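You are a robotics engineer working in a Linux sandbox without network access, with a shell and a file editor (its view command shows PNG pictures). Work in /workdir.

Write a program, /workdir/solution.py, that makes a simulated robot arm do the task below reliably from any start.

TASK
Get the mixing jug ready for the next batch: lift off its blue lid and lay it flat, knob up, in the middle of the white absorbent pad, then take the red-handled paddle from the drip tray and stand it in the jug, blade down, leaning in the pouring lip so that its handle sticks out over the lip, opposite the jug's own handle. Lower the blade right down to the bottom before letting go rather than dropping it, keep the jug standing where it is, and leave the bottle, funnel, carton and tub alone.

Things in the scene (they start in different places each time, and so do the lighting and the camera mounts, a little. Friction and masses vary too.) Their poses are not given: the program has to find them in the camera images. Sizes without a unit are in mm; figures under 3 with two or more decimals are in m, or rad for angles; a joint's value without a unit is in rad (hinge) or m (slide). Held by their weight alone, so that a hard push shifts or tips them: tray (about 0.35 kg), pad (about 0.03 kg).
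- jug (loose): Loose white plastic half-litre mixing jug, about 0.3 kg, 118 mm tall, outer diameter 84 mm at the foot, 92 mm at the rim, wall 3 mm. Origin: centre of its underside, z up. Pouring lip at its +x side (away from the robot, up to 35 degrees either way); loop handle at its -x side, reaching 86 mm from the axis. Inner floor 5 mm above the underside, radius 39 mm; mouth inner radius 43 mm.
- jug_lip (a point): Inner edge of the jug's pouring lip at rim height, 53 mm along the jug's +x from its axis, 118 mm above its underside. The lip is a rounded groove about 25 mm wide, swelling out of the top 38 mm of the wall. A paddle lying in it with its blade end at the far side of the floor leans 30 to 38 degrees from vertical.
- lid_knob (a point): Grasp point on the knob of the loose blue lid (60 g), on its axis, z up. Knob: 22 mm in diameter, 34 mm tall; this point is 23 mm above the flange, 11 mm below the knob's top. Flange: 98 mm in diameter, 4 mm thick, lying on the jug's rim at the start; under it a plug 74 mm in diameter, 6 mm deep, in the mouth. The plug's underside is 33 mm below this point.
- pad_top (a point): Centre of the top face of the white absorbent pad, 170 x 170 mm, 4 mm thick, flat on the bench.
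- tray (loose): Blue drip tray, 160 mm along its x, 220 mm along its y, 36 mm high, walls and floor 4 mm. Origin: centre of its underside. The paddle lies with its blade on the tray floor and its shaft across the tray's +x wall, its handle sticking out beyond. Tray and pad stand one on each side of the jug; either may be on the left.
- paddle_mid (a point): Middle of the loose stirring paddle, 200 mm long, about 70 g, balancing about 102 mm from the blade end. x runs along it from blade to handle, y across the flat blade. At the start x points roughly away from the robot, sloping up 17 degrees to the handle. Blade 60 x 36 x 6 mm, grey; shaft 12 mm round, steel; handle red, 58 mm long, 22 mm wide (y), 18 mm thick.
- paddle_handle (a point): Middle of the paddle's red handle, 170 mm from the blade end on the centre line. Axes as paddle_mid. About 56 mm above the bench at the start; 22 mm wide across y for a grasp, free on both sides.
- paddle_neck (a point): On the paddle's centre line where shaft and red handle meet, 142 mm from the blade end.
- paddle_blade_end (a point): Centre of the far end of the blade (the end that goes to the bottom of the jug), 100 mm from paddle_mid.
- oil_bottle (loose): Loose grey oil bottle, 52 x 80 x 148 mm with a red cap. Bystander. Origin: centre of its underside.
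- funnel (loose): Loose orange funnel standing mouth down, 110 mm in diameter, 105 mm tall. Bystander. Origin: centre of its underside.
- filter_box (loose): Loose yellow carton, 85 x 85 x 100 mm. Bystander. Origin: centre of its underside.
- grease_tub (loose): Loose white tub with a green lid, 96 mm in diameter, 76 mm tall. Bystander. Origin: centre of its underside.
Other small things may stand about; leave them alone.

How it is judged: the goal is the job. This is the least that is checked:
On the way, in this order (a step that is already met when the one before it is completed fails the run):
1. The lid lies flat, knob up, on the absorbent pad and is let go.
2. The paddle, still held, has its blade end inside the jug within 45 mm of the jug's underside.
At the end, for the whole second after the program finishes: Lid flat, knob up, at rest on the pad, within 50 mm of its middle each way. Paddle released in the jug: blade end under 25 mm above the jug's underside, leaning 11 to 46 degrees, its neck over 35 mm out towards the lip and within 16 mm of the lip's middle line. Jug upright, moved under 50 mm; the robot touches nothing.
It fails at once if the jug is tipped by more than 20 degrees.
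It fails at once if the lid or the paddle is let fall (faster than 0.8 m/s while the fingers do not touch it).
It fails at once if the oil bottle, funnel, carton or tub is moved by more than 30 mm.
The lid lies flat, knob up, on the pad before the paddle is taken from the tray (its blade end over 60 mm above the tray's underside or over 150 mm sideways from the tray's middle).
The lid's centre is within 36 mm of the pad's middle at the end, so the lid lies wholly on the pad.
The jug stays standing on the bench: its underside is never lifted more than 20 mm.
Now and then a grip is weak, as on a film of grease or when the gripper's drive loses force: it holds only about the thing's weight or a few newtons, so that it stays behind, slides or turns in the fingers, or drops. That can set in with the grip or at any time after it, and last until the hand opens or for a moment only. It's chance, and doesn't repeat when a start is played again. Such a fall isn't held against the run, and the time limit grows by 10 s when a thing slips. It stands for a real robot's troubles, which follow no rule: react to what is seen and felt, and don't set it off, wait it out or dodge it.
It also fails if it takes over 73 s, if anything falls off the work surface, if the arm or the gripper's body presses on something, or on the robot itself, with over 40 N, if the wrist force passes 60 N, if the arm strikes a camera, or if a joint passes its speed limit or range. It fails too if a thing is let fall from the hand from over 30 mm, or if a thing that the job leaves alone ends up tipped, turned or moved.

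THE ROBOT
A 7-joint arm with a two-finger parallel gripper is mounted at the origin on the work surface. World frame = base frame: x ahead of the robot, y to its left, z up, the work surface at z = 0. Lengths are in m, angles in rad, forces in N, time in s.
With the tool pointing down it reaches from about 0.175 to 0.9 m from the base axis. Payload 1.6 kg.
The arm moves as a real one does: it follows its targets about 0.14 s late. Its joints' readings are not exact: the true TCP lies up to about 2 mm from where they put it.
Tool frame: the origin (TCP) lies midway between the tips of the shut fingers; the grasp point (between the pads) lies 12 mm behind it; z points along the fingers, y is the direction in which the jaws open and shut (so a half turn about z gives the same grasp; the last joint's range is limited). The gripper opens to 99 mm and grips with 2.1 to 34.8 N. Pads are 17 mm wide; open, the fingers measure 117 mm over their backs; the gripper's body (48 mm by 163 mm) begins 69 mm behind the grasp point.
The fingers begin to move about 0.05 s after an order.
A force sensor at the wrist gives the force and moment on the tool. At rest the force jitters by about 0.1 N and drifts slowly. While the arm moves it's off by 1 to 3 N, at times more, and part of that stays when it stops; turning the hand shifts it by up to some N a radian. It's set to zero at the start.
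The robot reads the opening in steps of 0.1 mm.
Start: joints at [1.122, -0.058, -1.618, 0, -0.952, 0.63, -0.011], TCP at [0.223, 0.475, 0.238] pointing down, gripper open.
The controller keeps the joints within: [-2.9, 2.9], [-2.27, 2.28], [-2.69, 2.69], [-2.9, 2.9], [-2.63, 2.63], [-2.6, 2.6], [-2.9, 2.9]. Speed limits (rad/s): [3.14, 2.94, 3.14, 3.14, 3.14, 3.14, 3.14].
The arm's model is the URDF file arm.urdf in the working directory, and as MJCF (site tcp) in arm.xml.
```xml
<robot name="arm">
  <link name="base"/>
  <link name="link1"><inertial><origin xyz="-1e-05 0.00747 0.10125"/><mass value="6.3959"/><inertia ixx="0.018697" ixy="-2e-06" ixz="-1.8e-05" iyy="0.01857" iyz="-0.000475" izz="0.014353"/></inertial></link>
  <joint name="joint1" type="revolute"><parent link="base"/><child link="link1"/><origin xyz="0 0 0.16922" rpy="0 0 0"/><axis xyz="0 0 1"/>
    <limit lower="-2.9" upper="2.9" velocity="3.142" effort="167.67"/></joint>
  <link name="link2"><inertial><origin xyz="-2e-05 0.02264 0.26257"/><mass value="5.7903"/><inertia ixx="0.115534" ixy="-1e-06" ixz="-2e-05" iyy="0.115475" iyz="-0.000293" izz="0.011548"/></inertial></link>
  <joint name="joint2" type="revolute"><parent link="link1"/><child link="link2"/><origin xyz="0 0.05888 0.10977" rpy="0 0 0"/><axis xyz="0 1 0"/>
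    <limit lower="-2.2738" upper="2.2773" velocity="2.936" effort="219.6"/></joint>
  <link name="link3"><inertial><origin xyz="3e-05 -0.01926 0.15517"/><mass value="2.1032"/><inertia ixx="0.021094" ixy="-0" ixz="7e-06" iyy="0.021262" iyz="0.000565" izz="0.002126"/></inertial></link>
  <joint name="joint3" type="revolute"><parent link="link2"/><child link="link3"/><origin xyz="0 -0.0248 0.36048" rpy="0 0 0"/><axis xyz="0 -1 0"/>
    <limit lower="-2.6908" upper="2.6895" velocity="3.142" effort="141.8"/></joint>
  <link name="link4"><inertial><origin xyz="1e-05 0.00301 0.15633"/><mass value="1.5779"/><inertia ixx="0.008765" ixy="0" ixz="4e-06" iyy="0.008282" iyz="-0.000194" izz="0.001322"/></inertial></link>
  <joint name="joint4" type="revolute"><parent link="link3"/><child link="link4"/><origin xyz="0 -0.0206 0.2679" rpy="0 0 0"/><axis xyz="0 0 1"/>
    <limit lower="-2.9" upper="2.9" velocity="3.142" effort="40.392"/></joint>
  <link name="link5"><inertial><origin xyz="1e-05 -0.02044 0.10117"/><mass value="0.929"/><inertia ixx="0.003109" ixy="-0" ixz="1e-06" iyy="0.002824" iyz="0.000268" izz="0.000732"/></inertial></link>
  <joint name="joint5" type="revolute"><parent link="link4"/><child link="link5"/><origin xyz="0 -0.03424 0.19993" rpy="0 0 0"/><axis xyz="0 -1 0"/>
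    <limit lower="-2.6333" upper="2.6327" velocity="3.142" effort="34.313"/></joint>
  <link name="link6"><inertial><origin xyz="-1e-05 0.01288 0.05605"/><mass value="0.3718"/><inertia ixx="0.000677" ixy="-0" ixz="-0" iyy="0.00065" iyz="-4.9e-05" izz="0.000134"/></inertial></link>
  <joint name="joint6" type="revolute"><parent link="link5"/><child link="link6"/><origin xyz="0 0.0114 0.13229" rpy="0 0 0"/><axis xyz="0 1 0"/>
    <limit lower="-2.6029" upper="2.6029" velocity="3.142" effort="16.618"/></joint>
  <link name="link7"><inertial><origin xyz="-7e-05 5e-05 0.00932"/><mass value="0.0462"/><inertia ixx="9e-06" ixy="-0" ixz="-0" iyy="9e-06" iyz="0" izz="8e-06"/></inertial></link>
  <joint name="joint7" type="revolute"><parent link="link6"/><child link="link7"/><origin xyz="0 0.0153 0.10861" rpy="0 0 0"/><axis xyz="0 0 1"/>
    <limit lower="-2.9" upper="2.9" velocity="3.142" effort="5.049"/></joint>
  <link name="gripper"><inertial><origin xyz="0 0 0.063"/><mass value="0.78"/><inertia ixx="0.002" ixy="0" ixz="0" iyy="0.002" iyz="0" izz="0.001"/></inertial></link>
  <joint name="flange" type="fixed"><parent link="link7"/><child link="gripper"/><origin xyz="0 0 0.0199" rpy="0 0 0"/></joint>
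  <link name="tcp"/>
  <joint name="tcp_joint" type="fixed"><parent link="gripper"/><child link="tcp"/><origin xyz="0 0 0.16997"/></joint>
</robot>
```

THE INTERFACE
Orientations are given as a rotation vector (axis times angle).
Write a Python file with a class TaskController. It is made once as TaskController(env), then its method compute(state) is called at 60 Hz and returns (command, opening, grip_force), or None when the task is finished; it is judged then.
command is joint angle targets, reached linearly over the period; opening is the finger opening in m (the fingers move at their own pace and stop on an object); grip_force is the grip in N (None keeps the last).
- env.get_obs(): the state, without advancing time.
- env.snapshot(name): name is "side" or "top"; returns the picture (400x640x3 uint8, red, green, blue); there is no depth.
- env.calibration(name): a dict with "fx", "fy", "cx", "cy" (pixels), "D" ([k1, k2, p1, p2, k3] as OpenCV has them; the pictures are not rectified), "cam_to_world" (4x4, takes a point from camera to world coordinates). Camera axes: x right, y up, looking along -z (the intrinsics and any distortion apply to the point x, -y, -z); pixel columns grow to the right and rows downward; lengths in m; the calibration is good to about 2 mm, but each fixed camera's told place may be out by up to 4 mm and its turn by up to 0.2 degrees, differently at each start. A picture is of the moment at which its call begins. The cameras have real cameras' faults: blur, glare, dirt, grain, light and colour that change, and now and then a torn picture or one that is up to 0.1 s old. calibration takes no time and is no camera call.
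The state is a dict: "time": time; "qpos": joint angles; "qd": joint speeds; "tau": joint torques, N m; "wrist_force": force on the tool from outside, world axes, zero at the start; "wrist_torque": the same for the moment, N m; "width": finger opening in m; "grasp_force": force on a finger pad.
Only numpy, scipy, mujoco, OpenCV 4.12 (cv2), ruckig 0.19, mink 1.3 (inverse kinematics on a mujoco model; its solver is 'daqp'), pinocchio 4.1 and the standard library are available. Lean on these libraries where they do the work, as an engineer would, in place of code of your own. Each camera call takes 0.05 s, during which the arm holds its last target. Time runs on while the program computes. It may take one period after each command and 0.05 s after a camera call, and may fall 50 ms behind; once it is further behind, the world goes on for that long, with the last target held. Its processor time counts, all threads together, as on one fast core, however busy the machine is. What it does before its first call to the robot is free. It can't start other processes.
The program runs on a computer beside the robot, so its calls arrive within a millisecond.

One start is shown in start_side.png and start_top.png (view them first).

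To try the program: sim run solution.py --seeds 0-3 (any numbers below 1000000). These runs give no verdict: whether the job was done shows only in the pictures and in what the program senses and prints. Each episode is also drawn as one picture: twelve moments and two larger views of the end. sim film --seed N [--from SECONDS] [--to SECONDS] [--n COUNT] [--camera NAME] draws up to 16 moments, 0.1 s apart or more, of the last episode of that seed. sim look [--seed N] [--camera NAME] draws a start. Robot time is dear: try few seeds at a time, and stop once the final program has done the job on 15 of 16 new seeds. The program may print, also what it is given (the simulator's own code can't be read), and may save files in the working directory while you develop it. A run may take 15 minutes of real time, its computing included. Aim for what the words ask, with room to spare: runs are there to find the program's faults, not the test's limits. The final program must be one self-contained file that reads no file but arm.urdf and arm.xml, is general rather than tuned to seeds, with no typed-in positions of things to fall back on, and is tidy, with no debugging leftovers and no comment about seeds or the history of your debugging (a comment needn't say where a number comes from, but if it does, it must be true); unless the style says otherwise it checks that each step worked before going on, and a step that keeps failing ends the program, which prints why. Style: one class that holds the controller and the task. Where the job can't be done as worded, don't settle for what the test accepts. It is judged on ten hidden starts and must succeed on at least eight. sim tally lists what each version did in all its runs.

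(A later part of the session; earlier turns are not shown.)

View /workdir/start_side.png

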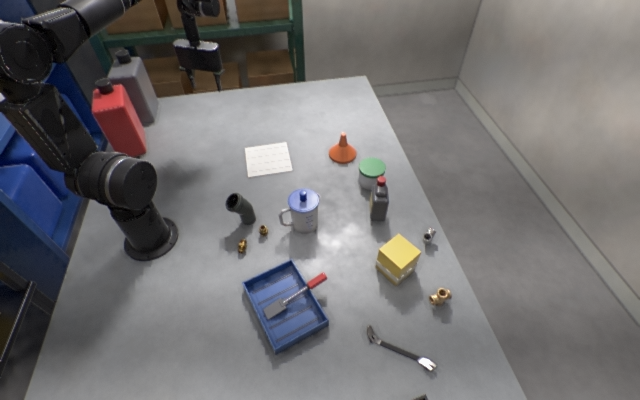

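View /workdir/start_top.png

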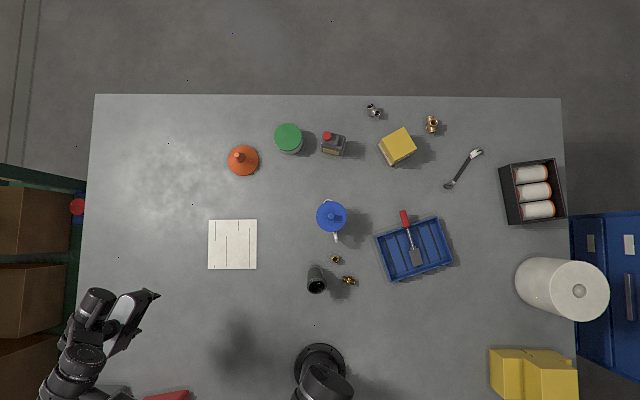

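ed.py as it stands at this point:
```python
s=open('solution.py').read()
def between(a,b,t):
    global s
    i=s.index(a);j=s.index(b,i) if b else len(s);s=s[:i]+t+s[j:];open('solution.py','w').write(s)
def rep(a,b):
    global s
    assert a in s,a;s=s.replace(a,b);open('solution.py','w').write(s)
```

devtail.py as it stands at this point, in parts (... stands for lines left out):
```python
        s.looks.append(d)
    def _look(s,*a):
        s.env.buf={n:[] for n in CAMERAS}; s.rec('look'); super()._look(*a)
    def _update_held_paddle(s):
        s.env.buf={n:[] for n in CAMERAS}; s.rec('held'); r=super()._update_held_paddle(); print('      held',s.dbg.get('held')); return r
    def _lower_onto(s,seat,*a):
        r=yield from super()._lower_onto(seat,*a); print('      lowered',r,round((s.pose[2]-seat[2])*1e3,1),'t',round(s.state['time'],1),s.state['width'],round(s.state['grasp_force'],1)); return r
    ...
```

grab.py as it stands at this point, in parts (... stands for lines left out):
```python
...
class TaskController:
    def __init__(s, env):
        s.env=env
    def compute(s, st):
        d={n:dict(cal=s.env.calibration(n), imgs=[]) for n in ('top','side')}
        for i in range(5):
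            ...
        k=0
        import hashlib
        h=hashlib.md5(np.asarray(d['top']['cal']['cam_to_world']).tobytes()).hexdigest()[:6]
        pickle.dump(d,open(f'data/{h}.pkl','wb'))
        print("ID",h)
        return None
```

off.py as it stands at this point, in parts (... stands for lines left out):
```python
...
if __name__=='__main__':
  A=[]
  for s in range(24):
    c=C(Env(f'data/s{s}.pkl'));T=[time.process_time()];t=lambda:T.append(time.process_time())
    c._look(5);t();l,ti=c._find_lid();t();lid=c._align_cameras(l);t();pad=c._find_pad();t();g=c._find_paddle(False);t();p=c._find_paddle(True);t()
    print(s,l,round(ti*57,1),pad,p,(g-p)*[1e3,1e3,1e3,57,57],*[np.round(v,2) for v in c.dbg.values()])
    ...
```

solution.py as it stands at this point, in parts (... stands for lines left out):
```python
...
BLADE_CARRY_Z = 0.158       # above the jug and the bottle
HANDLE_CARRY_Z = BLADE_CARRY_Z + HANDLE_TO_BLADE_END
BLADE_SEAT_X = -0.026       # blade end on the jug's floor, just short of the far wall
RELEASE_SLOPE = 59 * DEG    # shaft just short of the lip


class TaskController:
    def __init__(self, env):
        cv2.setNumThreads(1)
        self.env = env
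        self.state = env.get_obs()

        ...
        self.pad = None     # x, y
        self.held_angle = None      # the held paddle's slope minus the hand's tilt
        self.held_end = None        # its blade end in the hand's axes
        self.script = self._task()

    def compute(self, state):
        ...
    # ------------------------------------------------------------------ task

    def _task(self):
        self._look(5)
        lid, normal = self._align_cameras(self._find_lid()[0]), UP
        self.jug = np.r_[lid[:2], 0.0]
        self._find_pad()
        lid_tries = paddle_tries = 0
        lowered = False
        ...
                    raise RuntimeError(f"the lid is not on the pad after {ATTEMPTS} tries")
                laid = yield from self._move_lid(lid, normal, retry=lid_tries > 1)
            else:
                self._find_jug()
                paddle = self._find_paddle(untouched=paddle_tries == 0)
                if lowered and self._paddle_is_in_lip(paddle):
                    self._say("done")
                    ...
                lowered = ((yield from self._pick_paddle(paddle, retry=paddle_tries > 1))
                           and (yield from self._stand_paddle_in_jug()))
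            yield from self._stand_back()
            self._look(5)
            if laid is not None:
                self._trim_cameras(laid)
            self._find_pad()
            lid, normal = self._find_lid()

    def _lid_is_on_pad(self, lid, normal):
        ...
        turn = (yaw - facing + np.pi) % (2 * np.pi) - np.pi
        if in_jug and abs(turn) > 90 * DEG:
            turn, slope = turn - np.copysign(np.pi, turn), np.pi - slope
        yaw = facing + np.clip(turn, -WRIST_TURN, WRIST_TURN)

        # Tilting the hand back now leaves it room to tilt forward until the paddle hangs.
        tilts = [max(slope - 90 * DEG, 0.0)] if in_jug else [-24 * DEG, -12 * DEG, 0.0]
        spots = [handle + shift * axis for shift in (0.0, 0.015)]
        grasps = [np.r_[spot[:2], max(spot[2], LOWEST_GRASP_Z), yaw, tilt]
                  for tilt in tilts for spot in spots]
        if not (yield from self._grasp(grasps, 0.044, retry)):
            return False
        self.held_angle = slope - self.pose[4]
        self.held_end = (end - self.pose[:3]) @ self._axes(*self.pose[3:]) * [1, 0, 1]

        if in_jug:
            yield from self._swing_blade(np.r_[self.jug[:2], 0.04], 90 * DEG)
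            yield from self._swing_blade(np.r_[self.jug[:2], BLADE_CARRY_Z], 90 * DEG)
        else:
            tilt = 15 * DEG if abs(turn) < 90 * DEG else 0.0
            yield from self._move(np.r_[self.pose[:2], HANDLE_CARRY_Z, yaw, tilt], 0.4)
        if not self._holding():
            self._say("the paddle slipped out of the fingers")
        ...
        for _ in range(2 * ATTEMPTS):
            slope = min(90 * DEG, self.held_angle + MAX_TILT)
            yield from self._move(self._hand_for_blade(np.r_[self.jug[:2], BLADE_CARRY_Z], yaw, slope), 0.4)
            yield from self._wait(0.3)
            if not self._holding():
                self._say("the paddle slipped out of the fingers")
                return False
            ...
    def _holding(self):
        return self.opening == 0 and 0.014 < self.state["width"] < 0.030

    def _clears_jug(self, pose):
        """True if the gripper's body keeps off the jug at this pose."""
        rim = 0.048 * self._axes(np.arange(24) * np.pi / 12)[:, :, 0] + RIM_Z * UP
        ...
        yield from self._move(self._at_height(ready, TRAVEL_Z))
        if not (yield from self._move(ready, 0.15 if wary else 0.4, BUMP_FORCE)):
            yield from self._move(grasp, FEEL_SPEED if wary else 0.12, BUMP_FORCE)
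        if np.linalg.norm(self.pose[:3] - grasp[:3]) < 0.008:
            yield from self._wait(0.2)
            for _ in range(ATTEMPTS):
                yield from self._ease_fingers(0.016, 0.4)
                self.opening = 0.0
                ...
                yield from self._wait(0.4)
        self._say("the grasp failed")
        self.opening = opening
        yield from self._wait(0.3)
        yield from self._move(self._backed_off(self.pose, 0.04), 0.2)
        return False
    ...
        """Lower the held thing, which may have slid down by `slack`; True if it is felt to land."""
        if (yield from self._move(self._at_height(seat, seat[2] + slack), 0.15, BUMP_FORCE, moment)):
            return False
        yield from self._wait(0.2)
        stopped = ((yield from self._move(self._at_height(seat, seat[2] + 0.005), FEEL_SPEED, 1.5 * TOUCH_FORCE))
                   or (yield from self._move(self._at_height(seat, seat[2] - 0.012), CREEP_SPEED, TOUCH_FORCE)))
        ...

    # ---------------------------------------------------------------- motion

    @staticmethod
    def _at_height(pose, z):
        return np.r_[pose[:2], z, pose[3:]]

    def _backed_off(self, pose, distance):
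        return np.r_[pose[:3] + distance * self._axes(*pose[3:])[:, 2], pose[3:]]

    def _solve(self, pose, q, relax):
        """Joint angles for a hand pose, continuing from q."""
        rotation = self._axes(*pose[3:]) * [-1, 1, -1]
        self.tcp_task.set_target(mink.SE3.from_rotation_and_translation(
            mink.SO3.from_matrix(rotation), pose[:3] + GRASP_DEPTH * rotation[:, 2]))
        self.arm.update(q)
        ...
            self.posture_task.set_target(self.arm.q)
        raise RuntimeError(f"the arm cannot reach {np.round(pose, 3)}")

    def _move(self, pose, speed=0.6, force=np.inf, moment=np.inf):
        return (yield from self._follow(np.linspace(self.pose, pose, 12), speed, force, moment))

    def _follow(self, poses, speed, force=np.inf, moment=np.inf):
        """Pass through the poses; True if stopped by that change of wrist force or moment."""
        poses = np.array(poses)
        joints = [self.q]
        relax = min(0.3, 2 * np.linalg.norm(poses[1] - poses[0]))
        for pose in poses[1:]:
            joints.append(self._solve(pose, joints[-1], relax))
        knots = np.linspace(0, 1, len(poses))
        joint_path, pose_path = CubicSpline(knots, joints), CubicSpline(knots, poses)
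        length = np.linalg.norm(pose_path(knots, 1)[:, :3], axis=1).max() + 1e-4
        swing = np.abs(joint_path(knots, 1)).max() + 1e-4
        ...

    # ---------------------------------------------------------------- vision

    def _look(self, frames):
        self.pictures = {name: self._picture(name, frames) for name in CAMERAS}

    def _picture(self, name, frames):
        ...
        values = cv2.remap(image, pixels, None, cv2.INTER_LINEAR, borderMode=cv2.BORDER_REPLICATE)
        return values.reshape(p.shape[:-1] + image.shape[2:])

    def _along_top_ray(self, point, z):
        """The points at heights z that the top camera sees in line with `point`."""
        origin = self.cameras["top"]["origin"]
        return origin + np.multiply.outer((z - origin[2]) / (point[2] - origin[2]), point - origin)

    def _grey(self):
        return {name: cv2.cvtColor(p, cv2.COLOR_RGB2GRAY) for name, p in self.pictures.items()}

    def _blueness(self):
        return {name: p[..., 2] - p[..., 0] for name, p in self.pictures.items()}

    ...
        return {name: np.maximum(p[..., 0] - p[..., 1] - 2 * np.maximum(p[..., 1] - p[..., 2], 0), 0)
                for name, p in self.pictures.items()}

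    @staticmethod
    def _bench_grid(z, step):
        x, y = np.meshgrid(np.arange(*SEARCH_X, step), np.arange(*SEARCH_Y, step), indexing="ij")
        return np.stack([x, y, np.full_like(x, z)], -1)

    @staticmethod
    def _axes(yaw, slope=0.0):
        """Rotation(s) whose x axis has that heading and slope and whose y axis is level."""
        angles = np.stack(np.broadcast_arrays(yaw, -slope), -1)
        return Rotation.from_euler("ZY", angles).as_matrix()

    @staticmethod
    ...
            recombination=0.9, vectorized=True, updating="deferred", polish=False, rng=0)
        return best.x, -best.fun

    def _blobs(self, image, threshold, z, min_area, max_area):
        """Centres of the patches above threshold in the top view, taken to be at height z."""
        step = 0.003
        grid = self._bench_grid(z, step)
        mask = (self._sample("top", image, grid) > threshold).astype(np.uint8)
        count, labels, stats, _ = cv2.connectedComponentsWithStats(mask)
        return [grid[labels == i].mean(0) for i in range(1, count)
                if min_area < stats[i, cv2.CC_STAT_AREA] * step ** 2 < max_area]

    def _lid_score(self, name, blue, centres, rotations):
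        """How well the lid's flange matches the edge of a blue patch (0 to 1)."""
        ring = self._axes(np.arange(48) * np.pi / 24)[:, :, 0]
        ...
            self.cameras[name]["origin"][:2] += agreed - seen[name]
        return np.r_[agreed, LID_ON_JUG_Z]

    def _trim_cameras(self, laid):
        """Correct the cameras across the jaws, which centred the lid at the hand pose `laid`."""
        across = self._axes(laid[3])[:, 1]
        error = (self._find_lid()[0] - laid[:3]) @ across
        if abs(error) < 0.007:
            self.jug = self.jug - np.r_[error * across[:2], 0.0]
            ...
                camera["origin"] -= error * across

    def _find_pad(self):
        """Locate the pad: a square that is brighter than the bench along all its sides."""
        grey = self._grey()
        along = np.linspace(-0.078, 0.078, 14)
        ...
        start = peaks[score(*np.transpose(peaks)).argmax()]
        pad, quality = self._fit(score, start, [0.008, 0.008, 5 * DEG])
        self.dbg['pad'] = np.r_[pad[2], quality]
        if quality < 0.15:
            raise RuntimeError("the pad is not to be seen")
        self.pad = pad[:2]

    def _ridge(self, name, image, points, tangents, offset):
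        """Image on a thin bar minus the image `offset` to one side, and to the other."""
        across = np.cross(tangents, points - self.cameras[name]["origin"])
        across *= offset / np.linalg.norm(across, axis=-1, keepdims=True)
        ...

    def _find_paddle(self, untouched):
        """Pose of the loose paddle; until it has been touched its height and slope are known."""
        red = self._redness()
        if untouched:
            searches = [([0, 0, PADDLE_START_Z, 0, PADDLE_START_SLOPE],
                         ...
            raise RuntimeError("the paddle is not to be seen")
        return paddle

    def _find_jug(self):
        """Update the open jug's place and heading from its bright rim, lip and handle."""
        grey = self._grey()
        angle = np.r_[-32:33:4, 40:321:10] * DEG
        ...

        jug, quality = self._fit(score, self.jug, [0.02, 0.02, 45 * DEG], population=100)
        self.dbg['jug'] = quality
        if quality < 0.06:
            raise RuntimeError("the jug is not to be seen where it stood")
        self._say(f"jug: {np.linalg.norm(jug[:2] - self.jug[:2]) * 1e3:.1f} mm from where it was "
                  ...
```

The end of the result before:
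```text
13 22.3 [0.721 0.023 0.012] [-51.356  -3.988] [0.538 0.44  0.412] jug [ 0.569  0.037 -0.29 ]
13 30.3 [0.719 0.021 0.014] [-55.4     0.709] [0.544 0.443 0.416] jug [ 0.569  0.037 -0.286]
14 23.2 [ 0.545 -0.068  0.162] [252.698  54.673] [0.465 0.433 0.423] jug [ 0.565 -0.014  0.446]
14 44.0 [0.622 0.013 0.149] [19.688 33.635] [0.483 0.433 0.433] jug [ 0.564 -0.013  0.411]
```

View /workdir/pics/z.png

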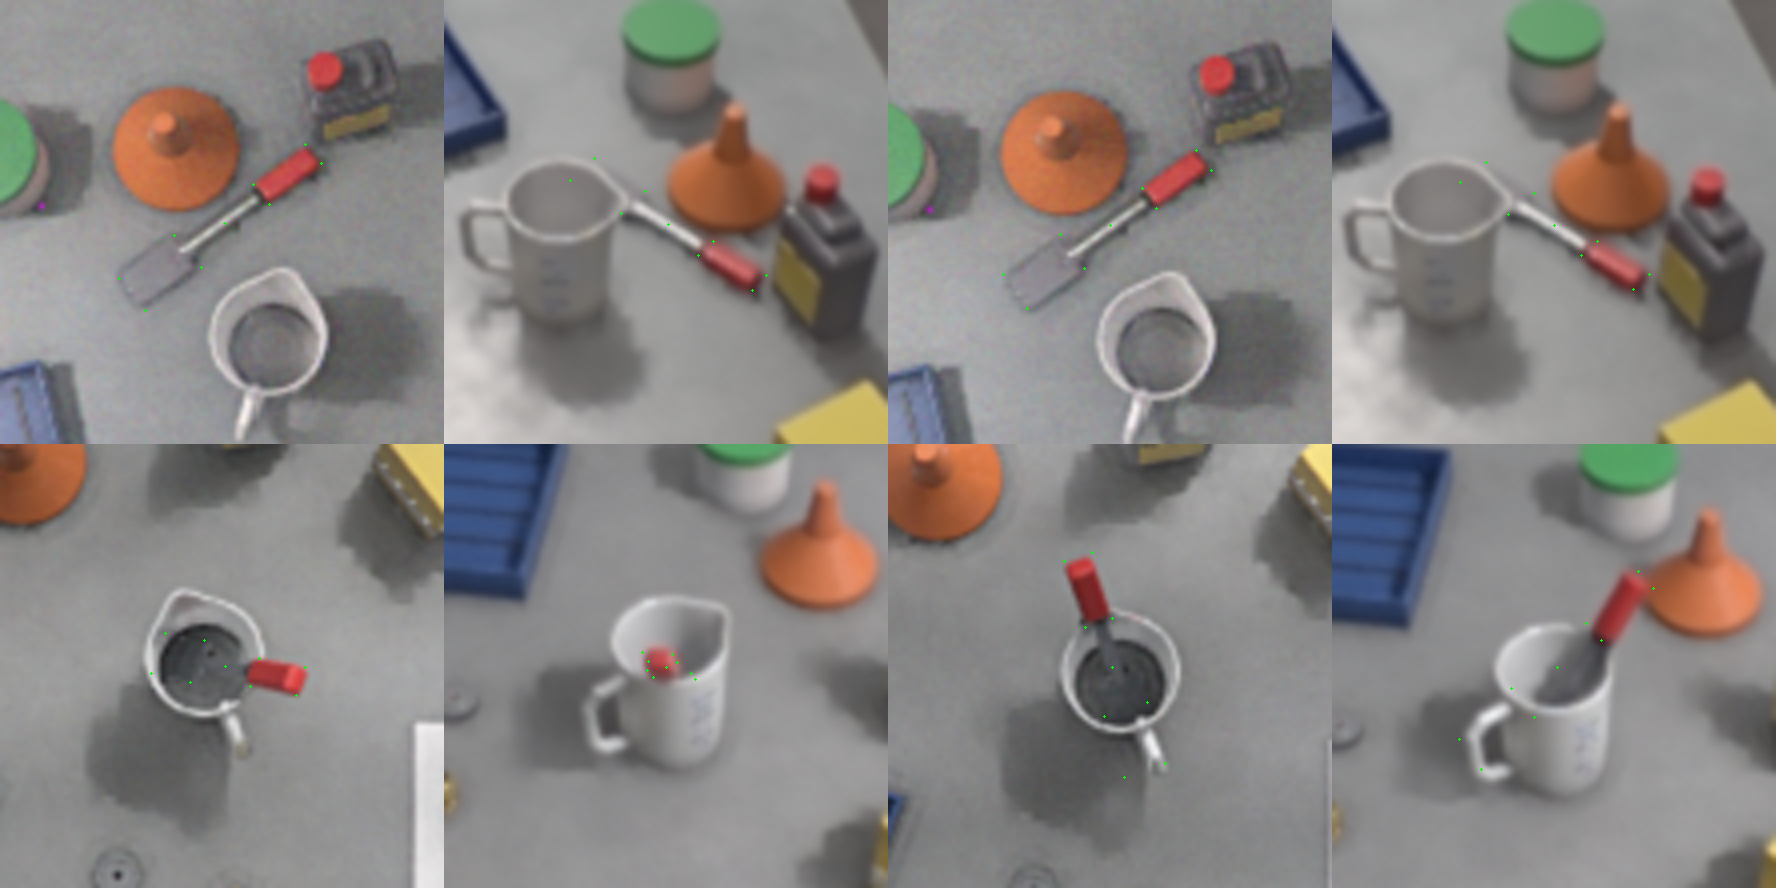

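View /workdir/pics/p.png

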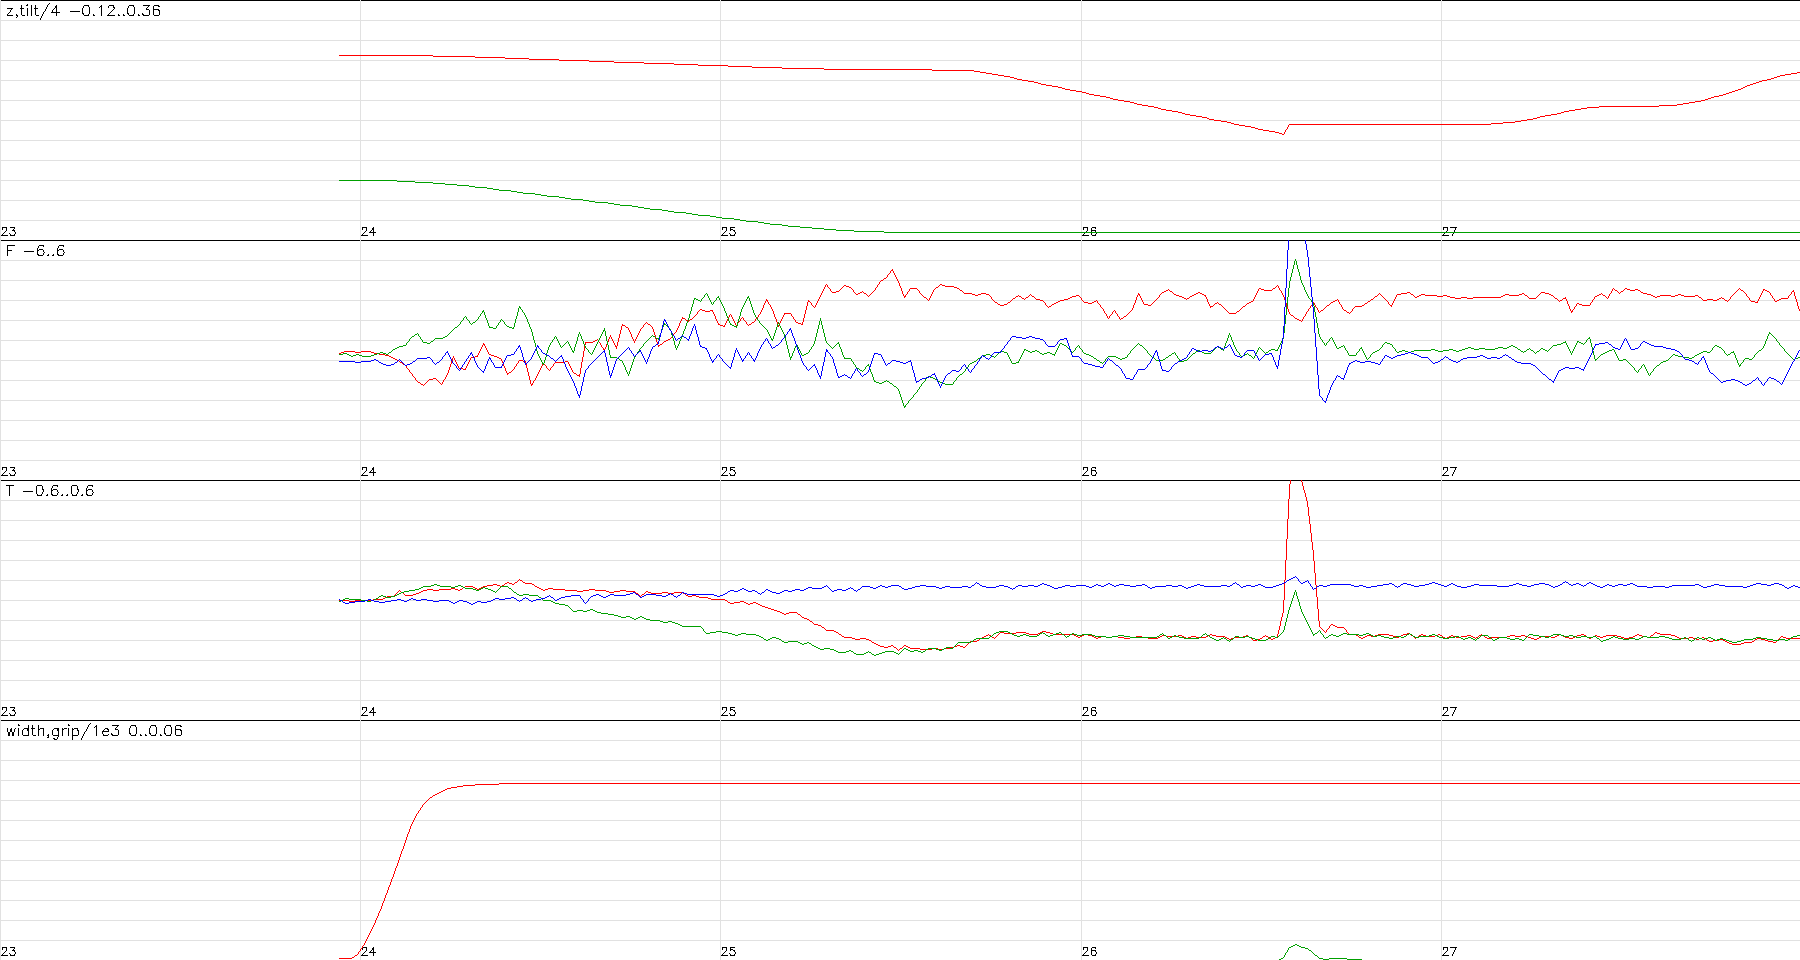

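```bash
cd /workdir; python3 - <<'E'
from ed import *
# --- grasp choice
between("    def _clears_jug","        if np.linalg.norm(self.pose[:3] - grasp[:3])",'''    def _choose_grasp(self, grasps):
        """The first reachable grasp with ample room for the gripper's body, else the roomiest."""
        obstacles = self._find_obstacles(grasps[0][:3])

        def room(pose):
            x, y, z = ((obstacles - pose[:3]) @ self._axes(*pose[3:])).T
            return min(np.max([abs(x) - 0.024, abs(y) - 0.082, 0.069 - z], 0).min(), 0.012)

        def was_blocked(pose):
            return any(np.all(abs(pose - other) < [0.012, 0.012, 0.012, 0.15, 0.15])
                       for other in self.blocked)

        for grasp in sorted(grasps, key=room, reverse=True):
            if room(grasp) > -0.005 and not was_blocked(grasp) and self._reaches(grasp):
                return grasp
        raise RuntimeError("the gripper has no room to take hold without knocking something")

    def _grasp(self, grasps, opening, wary):
        """Take one of the grasps, feeling the way down if `wary`; True if it holds."""
        grasp = self._choose_grasp(grasps)
        self.opening = opening
        yield from self._move(self._at_height(grasp, TRAVEL_Z))
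        ready = self._at_height(grasp, max(grasp[2] + 0.035, 0.11))
        if not (yield from self._move(ready, 0.15 if wary else 0.3, BUMP_FORCE)):
            yield from self._move(grasp, 0.04 if wary else 0.12, BUMP_FORCE)
''')
between("        if np.linalg.norm(self.pose[:3] - grasp[:3])","            yield from self._wait(0.2)\n            for _","        if self.pose[2] > grasp[2] + 0.006:\n            self.blocked.append(grasp)\n        else:\n")
rep('''        yield from self._wait(0.3)
        yield from self._move(self._backed_off(self.pose, 0.04), 0.2)
''','''        yield from self._wait(0.3)
''')
between("        yaw = facing + np.clip(turn","        if not (yield from self._grasp(grasps",'''
        # Tilting the hand back now leaves it room to tilt forward until the paddle hangs.
        tilts = [max(slope - 90 * DEG, 0.0)] if in_jug else [-24 * DEG, -12 * DEG, 0.0]
        yaws = facing + np.clip(turn + np.array([0, 15, -15]) * DEG, -WRIST_TURN, WRIST_TURN)
        spots = [handle + shift * axis for shift in (0.0, 0.007, -0.007, 0.014)]
        grasps = [np.r_[spot[:2], max(spot[2], LOWEST_GRASP_Z), heading, tilt]
                  for heading in yaws for tilt in tilts for spot in spots]
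''')
rep("        self.held_end = (end - self.pose[:3]) @ self._axes(*self.pose[3:]) * [1, 0, 1]\n",
'''        self.held_end = ((handle - self.pose[:3]) @ self._axes(*self.pose[3:]) * [1, 0, 1]
                         - HANDLE_TO_BLADE_END * self._axes(0.0, self.held_angle)[:, 0])
''')
rep("HANDLE_CARRY_Z, yaw, tilt]","HANDLE_CARRY_Z, self.pose[3], tilt]")
rep("        self.script =","        self.blocked = []           # grasps that the hand was stopped short of\n        self.script =")
rep('''        poses = np.array(poses)
        joints = [self.q]
        relax = min(0.3, 2 * np.linalg.norm(poses[1] - poses[0]))
        for pose in poses[1:]:
            joints.append(self._solve(pose, joints[-1], relax))
''','')
rep("CubicSpline(knots, joints)","CubicSpline(knots, self._solve_path(poses))")
rep("    def _move(self",'''    def _solve_path(self, poses):
        joints = [self.q]
        relax = min(0.3, 2 * np.linalg.norm(poses[1] - poses[0]))
        for pose in poses[1:]:
            joints.append(self._solve(pose, joints[-1], relax))
        return joints

    def _reaches(self, grasp):
        try:
            self._solve_path([*np.linspace(self.pose, self._at_height(grasp, TRAVEL_Z), 12), grasp])
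        except RuntimeError:
            return False
        return True

    def _move(self''')
rep("continuing from q.","continuing from q and easing towards the start posture.")
rep("RELEASE_SLOPE = 59 * DEG    # shaft just short of the lip\n",'''RELEASE_SLOPE = 59 * DEG    # shaft just short of the lip
BYSTANDERS = (              # hue and its tolerance (deg), least area, radius at the top, height
    (0, 12, 2.5e-4, 0.045, 0.148),      # bottle, by its cap
    (20, 12, 4e-3, 0.015, 0.105),       # funnel
    (52, 18, 4e-3, 0.055, 0.100),       # carton
    (135, 35, 4e-3, 0.048, 0.076))      # tub
''')
# --- either camera may propose candidates; look again before giving up
between("    def _along_top_ray","        return origin +",'''    def _along_ray(self, name, point, z):
        """The points at heights z that a camera sees in line with `point`."""
        origin = self.cameras[name]["origin"]
''')
rep("def _blobs(self, image,","def _blobs(self, name, image,");rep("above threshold in the top view,","above threshold in one camera's image,");rep('mask = (self._sample("top", image','mask = (self._sample(name, image')
between("    def _lid_score","    def _trim_cameras",'''    def _locate(self, what, finder, *args):
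        """What the finder sees, with fresh pictures if it sees nothing."""
        for _ in range(ATTEMPTS):
            found = finder(*args)
            if found is not None:
                return found
            self._look()
        raise RuntimeError(f"the {what} is not to be seen")

    def _lid_score(self, name, centres, rotations):
        """How well the lid's flange matches the edge of a blue patch (up to 1)."""
        ring = self._axes(np.arange(48) * np.pi / 24)[:, :, 0]
        inner, outer = (self._sample(name, self.pictures[name], self._placed(ring * r, centres, rotations))
                        for r in (LID_RADIUS - 0.003, LID_RADIUS + 0.002))
        step = self._blueness(inner - outer) + 0.2 * np.linalg.norm(inner - outer, axis=-1)
        return (step / (0.25 + np.abs(step))).mean(1)

    def _find_lid(self, heights=(0.015, 0.065, 0.115), leeway=0.025):
        """The lid's (centre, upward normal), sought within `leeway` of the heights."""
        for name in CAMERAS:
            found = []
            for blob in self._blobs(name, self._blueness(self.pictures[name]), 0.15, RIM_Z / 2, 0.003, 0.012):
                def pose(dx, dy, z, roll, pitch):
                    return (self._along_ray(name, blob, z) + np.c_[dx, dy, 0 * z],
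                            Rotation.from_rotvec(np.c_[roll, pitch, 0 * z]).as_matrix())

                def score(*p):
                    return np.mean([self._lid_score(n, *pose(*p)) for n in CAMERAS], 0)

                for z in heights:
                    best, quality = self._fit(score, [0, 0, z, 0, 0], [0.015, 0.015, leeway, 0.8, 0.8])
                    centres, rotations = pose(*best)
                    found.append((quality, (centres[0], rotations[0, :, 2])))
            quality, lid = max(found, key=lambda f: f[0], default=(0, None))
            self.dbg['lid'] = quality
            if quality > 0.2:
                return lid
        return None

    def _align_cameras(self, lid):
        """Shift both cameras to agree on the lid, whose height on the jug is known."""
        seen, weights = [], []
        for name in CAMERAS:
            def score(x, y):
                return self._lid_score(name, np.c_[x, y, LID_ON_JUG_Z + 0 * x], self._axes(0 * x))

            place, quality = self._fit(score, lid[:2], [0.016, 0.016])
            seen.append(place)
            weights.append(np.clip(quality - 0.1, 1e-6, 0.15))
        agreed = np.average(seen, 0, weights)
        self.dbg['cam'] = np.r_[(seen[1] - seen[0]) * 1e3, weights]
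        for name, place, weight in zip(CAMERAS, seen, weights):
            if weight > 0.01:
                self.cameras[name]["origin"][:2] += agreed - place
        return np.r_[agreed, LID_ON_JUG_Z]

''')
between("    def _blueness","    @staticmethod\n    def _bench_grid",'''    @staticmethod
    def _blueness(picture):
        return picture[..., 2] - picture[..., 0]

    @staticmethod
    def _redness(picture):
        """High on red, but not on orange or yellow."""
        red, green, blue = np.moveaxis(picture, -1, 0)
        return np.maximum(red - green - 2 * np.maximum(green - blue, 0), 0)

''')
rep("(self._find_lid()[0] - laid",'(self._locate("lid", self._find_lid)[0] - laid')
rep("        lid, normal = self._align_cameras(self._find_lid()[0]), UP\n",'        lid, _ = self._locate("lid", self._find_lid, [LID_ON_JUG_Z], 0.012)\n        lid, normal = self._align_cameras(lid), UP\n')
rep("lid, normal = self._find_lid()",'lid, normal = self._locate("lid", self._find_lid)')
rep("self._find_pad()",'self.pad = self._locate("pad", self._find_pad)')
rep("self._find_jug()",'self.jug = self._locate("jug", self._find_jug)')
rep("self._find_paddle(untouched=paddle_tries == 0)",'self._locate("paddle", self._find_paddle, paddle_tries == 0)')
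rep("self._look(5)","self._look()");rep("def _look(self, frames):","def _look(self):");rep("self._picture(name, frames) for","self._picture(name, 5) for")
between("        if quality < 0.15:","\n    def _ridge","        return pad[:2] if quality > 0.15 else None\n")
rep('"""Locate the pad: a','"""Middle of the pad: a')
between("        if quality < 0.06:","\n    def _update_held","        return jug if quality > 0.1 else None\n")
rep("Update the open jug's place and heading from","The open jug's place and heading, from")
between("        red = self._redness()","    def _find_jug",'''        red = {name: self._redness(picture) for name, picture in self.pictures.items()}
        if untouched:
            searches = [([0, 0, PADDLE_START_Z, 0, PADDLE_START_SLOPE],
                         [0.012, 0.012, 0.0005, 60 * DEG, 0.1 * DEG])]
        else:
            searches = [([0, 0, z, yaw, 30 * DEG], [0.012, 0.012, 0.045, 100 * DEG, 60 * DEG])
                        for z in (0.05, 0.135) for yaw in (0, np.pi)]

        def score(centres, rotations):
            parts = np.mean([self._paddle_score(n, red[n], centres, rotations) for n in CAMERAS], 0)
            # The blade is never under the bench; a handle well above the rim has it on the jug's floor.
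            end = self._in_jug_frame(centres - HANDLE_TO_BLADE_END * rotations[:, :, 0])
            off_floor = (np.maximum(np.hypot(end[:, 0], end[:, 1]) - 0.034, 0)
                         + np.maximum(end[:, 2] - 0.015, 0))
            misfit = np.maximum(-end[:, 2], 0) + off_floor * (centres[:, 2] > RIM_Z + 0.016)
            return np.dot([0.5, 0.25, 0.25], parts) - 5 * misfit

        for name in CAMERAS:
            found = []
            for blob in self._blobs(name, red[name], 0.2, PADDLE_START_Z, 2.5e-4, 3e-3):
                def pose(dx, dy, z, yaw, slope):
                    return self._along_ray(name, blob, z) + np.c_[dx, dy, 0 * z], self._axes(yaw, slope)

                for middle, spread in searches:
                    best, quality = self._fit(lambda *p: score(*pose(*p)), middle, spread)
                    found.append((quality, np.r_[pose(*best)[0][0], best[3:]]))
            quality, paddle = max(found, key=lambda f: f[0], default=(0, None))
            self.dbg['paddle'] = np.array([quality, max([f[0] for f in found if np.linalg.norm(f[1][:2] - paddle[:2]) > .05], default=0)])
            if quality > 0.3:
                return paddle
        return None

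''')
s=open('devtail.py').read()
s=s.replace("    def compute(","    def _find_jug(s):\n        j=super()._find_jug(); print('      jug',None if j is None else (j-s.jug)*[1e3,1e3,57.3],round(s.dbg.get('jug',0),2)); return j\n    def _choose_grasp(s,g):\n        r=super()._choose_grasp(g); print('      grasp',[i for i,x in enumerate(g) if x is r],r); return r\n    def compute(",1)
open('devtail.py','w').write(s)
E
sed -i 's/_look(5)/_look()/' off.py
sim run grab.py --seeds 24-53 > grab.log; cat > offall.py <<'E'
from off import *
A=[]
for s in range(54):
    c=C(Env(f'data/s{s}.pkl'));c._look();l=c._find_lid([.121],.012);lid=c._align_cameras(l[0]);c.jug=np.r_[lid[:2],0];pad=c._find_pad();p=c._find_paddle(True)
    o=c._find_obstacles(p[:3]);g=np.r_[p[:4],-.42];x,y,z=((o-g[:3])@c._axes(*g[3:])).T
    print(s,*[np.round(v,2) for v in c.dbg.values()],len(o),round(np.max([abs(x)-.024,abs(y)-.082,.069-z],0).min(),3))
    P=np.r_[pad,.004]+np.array([[1,1,0],[1,-1,0],[-1,1,0],[-1,-1,0],[0,0,0]])*.085@c._axes(c.dbg['pad'][0]).T
    R=lid+.049*c._axes(np.arange(12)*np.pi/6)[:,:,0]
    if s>23: A+=[crop(c,'top',P[-1],[P],42,2),crop(c,'top',padpts(c,p)[4],[padpts(c,p)],42,2)]+[crop(c,n,lid,[R],42,2) for n in S.CAMERAS]
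sheet(A,12)
for s in (0,2,3,4,5,6,7,8,9,10,11,12,13,14,17,20):
  for c in [c for c in looks(s) if c.kind=='look' and c.held_angle is not None]:
    p=c._find_paddle(False);print(s,round(c.t),c._in_jug_frame(p[:3])*1e3,(p[3:]-[c.jug[2],0])*57.3,c.dbg['paddle'])
E
python3 - <<'E'
import re,os
for s,h in re.findall(r'seed (\d+):.*?ID (\w+)',open('grab.log').read(),re.S): os.rename(f'data/{h}.pkl',f'data/s{s}.pkl')
from ed import *
rep("    def _update_held_paddle",'''    def _find_obstacles(self, target):
        """Points on the jug and on the coloured bystanders, leaving out the thing at `target`."""
        ring = self._axes(np.arange(24) * np.pi / 12)[:, :, 0]
        tops = [self._from_jug_frame(np.r_[0.046 * ring + RIM_Z * UP, JUG_HANDLE, [(0.056, 0, RIM_Z)]])]
        hue, saturation, _ = cv2.split(cv2.cvtColor(self.pictures["top"], cv2.COLOR_RGB2HSV))
        for colour, tolerance, area, radius, height in BYSTANDERS:
            match = saturation * (abs((hue - colour + 180) % 360 - 180) < tolerance)
            tops += [blob + radius * np.r_[ring, ring / 2]
                     for blob in self._blobs("top", match, 0.25, height, area, 0.02)
                     if np.linalg.norm(blob - self._along_ray("top", target, height)) > 0.03]
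        return np.vstack([np.vstack(tops) * [1, 1, share] for share in (1.0, 0.8, 0.6)])

    def _update_held_paddle''')
E
python3 offall.py
```

View /workdir/pics/z.png

```text
0 0.56 [-5.02 -3.22  0.15  0.15] [1.24 0.86] [0.67 0.2 ] 660 0.078
1 0.61 [  2.58 -11.36   0.15   0.15] [1.52 0.91] [0.66 0.16] 660 0.068
2 0.52 [-1.45  3.16  0.15  0.15] [0.13 0.89] [0.62 0.23] 660 0.074
3 0.59 [-0.06 -0.69  0.15  0.15] [0.45 0.91] [0.6 0.2] 660 0.106
4 0.63 [ 0.14 -0.81  0.15  0.15] [1.44 0.92] [0.58 0.2 ] 660 0.056
5 0.56 [-0.26 -1.76  0.15  0.15] [0.34 0.55] [0.55 0.23] 660 0.085
6 0.62 [3.12 2.37 0.15 0.15] [0.28 0.92] [0.73 0.21] 660 0.039
7 0.62 [-1.62  1.38  0.15  0.15] [0.05 0.87] [0.55 0.21] 660 0.067
8 0.6 [-1.64 -5.04  0.15  0.15] [1.5  0.86] [0.68 0.16] 660 0.08
9 0.51 [-9.05 -0.79  0.15  0.15] [0.29 0.74] [0.61 0.2 ] 660 0.083
10 0.62 [-1.77  6.52  0.15  0.15] [0.43 0.89] [0.59 0.19] 660 0.076
11 0.53 [4.91 1.72 0.15 0.15] [0.29 0.51] [0.54 0.13] 660 0.048
12 0.6 [-6.18  0.51  0.15  0.15] [1.53 0.93] [0.62 0.19] 660 0.076
13 0.54 [-5.    0.07  0.15  0.15] [1.48 0.89] [0.53 0.22] 660 0.063
14 0.64 [ 0.28 -6.99  0.15  0.15] [0.01 0.93] [0.52 0.21] 660 0.066
15 0.6 [-1.71 -3.44  0.15  0.15] [0.38 0.93] [0.6  0.21] 660 0.059
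16 0.66 [ 1.51 -0.43  0.15  0.15] [0.49 0.89] [0.64 0.2 ] 660 0.105
17 0.6 [ 3.53 -4.95  0.15  0.15] [1.12 0.91] [0.6  0.19] 660 0.074
18 0.62 [-0.56  4.46  0.15  0.15] [1.09 0.8 ] [0.62 0.18] 660 0.058
19 0.64 [-0.97 -2.27  0.15  0.15] [0.12 0.93] [0.61 0.17] 660 0.081
20 0.66 [ 0.34 -2.9   0.15  0.15] [0.31 0.92] [0.68 0.22] 660 0.091
21 0.58 [-6.39 -8.58  0.15  0.15] [0.2  0.89] [0.57 0.19] 660 0.083
22 0.64 [-1.48  1.02  0.15  0.15] [0.3  0.92] [0.56 0.21] 660 0.089
23 0.62 [-6.48 -1.82  0.15  0.15] [1.46 0.91] [0.54 0.19] 660 0.049
24 0.53 [  1.95 -12.16   0.15   0.15] [0.11 0.92] [0.64 0.2 ] 660 0.064
25 0.6 [3.87 3.6  0.15 0.15] [0.05 0.89] [0.63 0.24] 516 0.079
26 0.59 [ 3.98 -2.02  0.15  0.15] [1.32 0.71] [0.63 0.15] 660 0.053
27 0.59 [-6.55  0.85  0.15  0.15] [1.43 0.91] [0.57 0.2 ] 660 0.105
28 0.62 [ 1.03 -4.89  0.15  0.15] [1.42 0.92] [0.62 0.21] 660 0.08
29 0.56 [-1.08 -1.88  0.15  0.15] [1.25 0.86] [0.56 0.2 ] 660 0.11
30 0.65 [ 2.95 -0.84  0.15  0.15] [0.27 0.92] [0.66 0.2 ] 660 0.063
31 0.45 [-10.65  -3.8    0.15   0.15] [1.17 0.49] [0.56 0.17] 660 0.041
32 0.46 [ 2.95 -3.04  0.15  0.15] [0.05 0.82] [0.57 0.18] 660 0.078
33 0.61 [-0.76 -4.76  0.15  0.15] [0.27 0.92] [0.53 0.17] 660 0.077
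34 0.66 [1.86 3.21 0.15 0.15] [0.5  0.92] [0.61 0.24] 660 0.093
35 0.63 [-3.84 -5.06  0.15  0.15] [1.12 0.91] [0.71 0.17] 660 0.046
36 0.64 [0.17 4.18 0.15 0.15] [1.35 0.93] [0.55 0.18] 660 0.076
37 0.57 [-4.15 -1.03  0.15  0.15] [1.26 0.74] [0.59 0.21] 660 0.091
38 0.63 [-0.83  3.77  0.15  0.15] [0.02 0.91] [0.53 0.16] 660 0.078
39 0.54 [ 0.64 -2.43  0.15  0.15] [-0.02  0.91] [0.5  0.18] 660 0.103
40 0.5 [10.76  5.06  0.15  0.15] [1.39 0.88] [0.64 0.2 ] 660 0.026
41 0.6 [ 3.37 -6.52  0.15  0.15] [0.47 0.9 ] [0.57 0.14] 660 0.076
42 0.63 [0.53 4.36 0.15 0.15] [1.3  0.88] [0.6 0.2] 660 0.052
43 0.62 [ 5.8  -6.1   0.15  0.15] [1.07 0.91] [0.65 0.23] 660 0.043
44 0.5 [-3.29 -5.68  0.15  0.15] [1.1  0.84] [0.57 0.2 ] 660 0.059
45 0.57 [-7.59  3.1   0.15  0.15] [-0.03  0.77] [0.63 0.18] 660 0.058
46 0.61 [-1.02  3.24  0.15  0.15] [0.27 0.69] [0.65 0.19] 660 0.081
47 0.57 [-6.38 -6.97  0.15  0.15] [1.51 0.88] [0.57 0.19] 660 0.065
48 0.53 [-4.85  7.23  0.15  0.15] [1.42 0.91] [0.63 0.19] 660 0.037
49 0.61 [1.99 1.22 0.15 0.15] [0.07 0.93] [0.61 0.21] 660 0.059
50 0.64 [1.69 0.14 0.15 0.15] [0.49 0.93] [0.64 0.16] 660 0.057
51 0.63 [-3.77 -5.1   0.15  0.15] [0.49 0.92] [0.59 0.23] 660 0.076
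52 0.61 [4.33 4.84 0.15 0.15] [1.14 0.93] [0.64 0.17] 660 0.081
53 0.64 [2.89 3.56 0.15 0.15] [0.28 0.92] [0.65 0.22] 660 0.073
0 29 [ 66.704  -0.596 148.262] [ 0.288 53.925] [0.467 0.353]
2 28 [ 66.042  -1.897 151.168] [-2.861 53.842] [0.467 0.334]
3 30 [ 64.22   -1.157 146.102] [-0.727 53.334] [0.423 0.335]
4 29 [ 65.641   1.958 146.811] [ 0.981 55.586] [0.532 0.351]
5 29 [ 65.679  -0.593 148.913] [ 0.609 54.238] [0.487 0.342]
6 31 [ 63.578   0.946 145.726] [ 0.322 54.925] [0.519 0.351]
7 38 [ 66.25    0.528 145.019] [-2.026 53.928] [0.435 0.352]
8 29 [ 66.761  -3.971 142.878] [-2.399 53.723] [0.504 0.35 ]
9 30 [ 64.491   0.736 147.179] [ 2.998 55.29 ] [0.43  0.305]
10 40 [ 66.207   0.261 147.548] [ 2.365 54.795] [0.484 0.32 ]
11 28 [ 66.533  -0.733 145.104] [-0.814 53.678] [0.42  0.267]
12 22 [-50.815 252.437  53.9  ] [47.693 13.693] [0.621 0.324]
12 41 [ 65.919  -1.239 150.617] [-2.972 53.007] [0.496 0.323]
13 22 [148.408  28.603  13.818] [-38.834   0.831] [0.544 0.35 ]
13 30 [148.959  28.309  14.092] [-38.901   1.095] [0.544 0.348]
13 38 [149.129  28.097  14.526] [-38.896   0.847] [0.543 0.339]
13 46 [148.478  29.757  13.7  ] [-38.425   1.342] [0.545 0.358]
14 23 [-45.764 -45.509 167.22 ] [210.714  64.201] [0.422 0.397]
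14 44 [ 65.779   0.275 146.155] [-0.784 54.065] [0.462 0.403]
14 66 [ 71.195   2.455 147.82 ] [ 0.914 53.965] [0.48 0.4 ]
17 31 [ 65.951  -1.128 147.224] [-0.047 54.006] [0.5   0.337]
20 31 [ 66.496   1.538 142.756] [ 1.161 53.18 ] [0.539 0.328]
```

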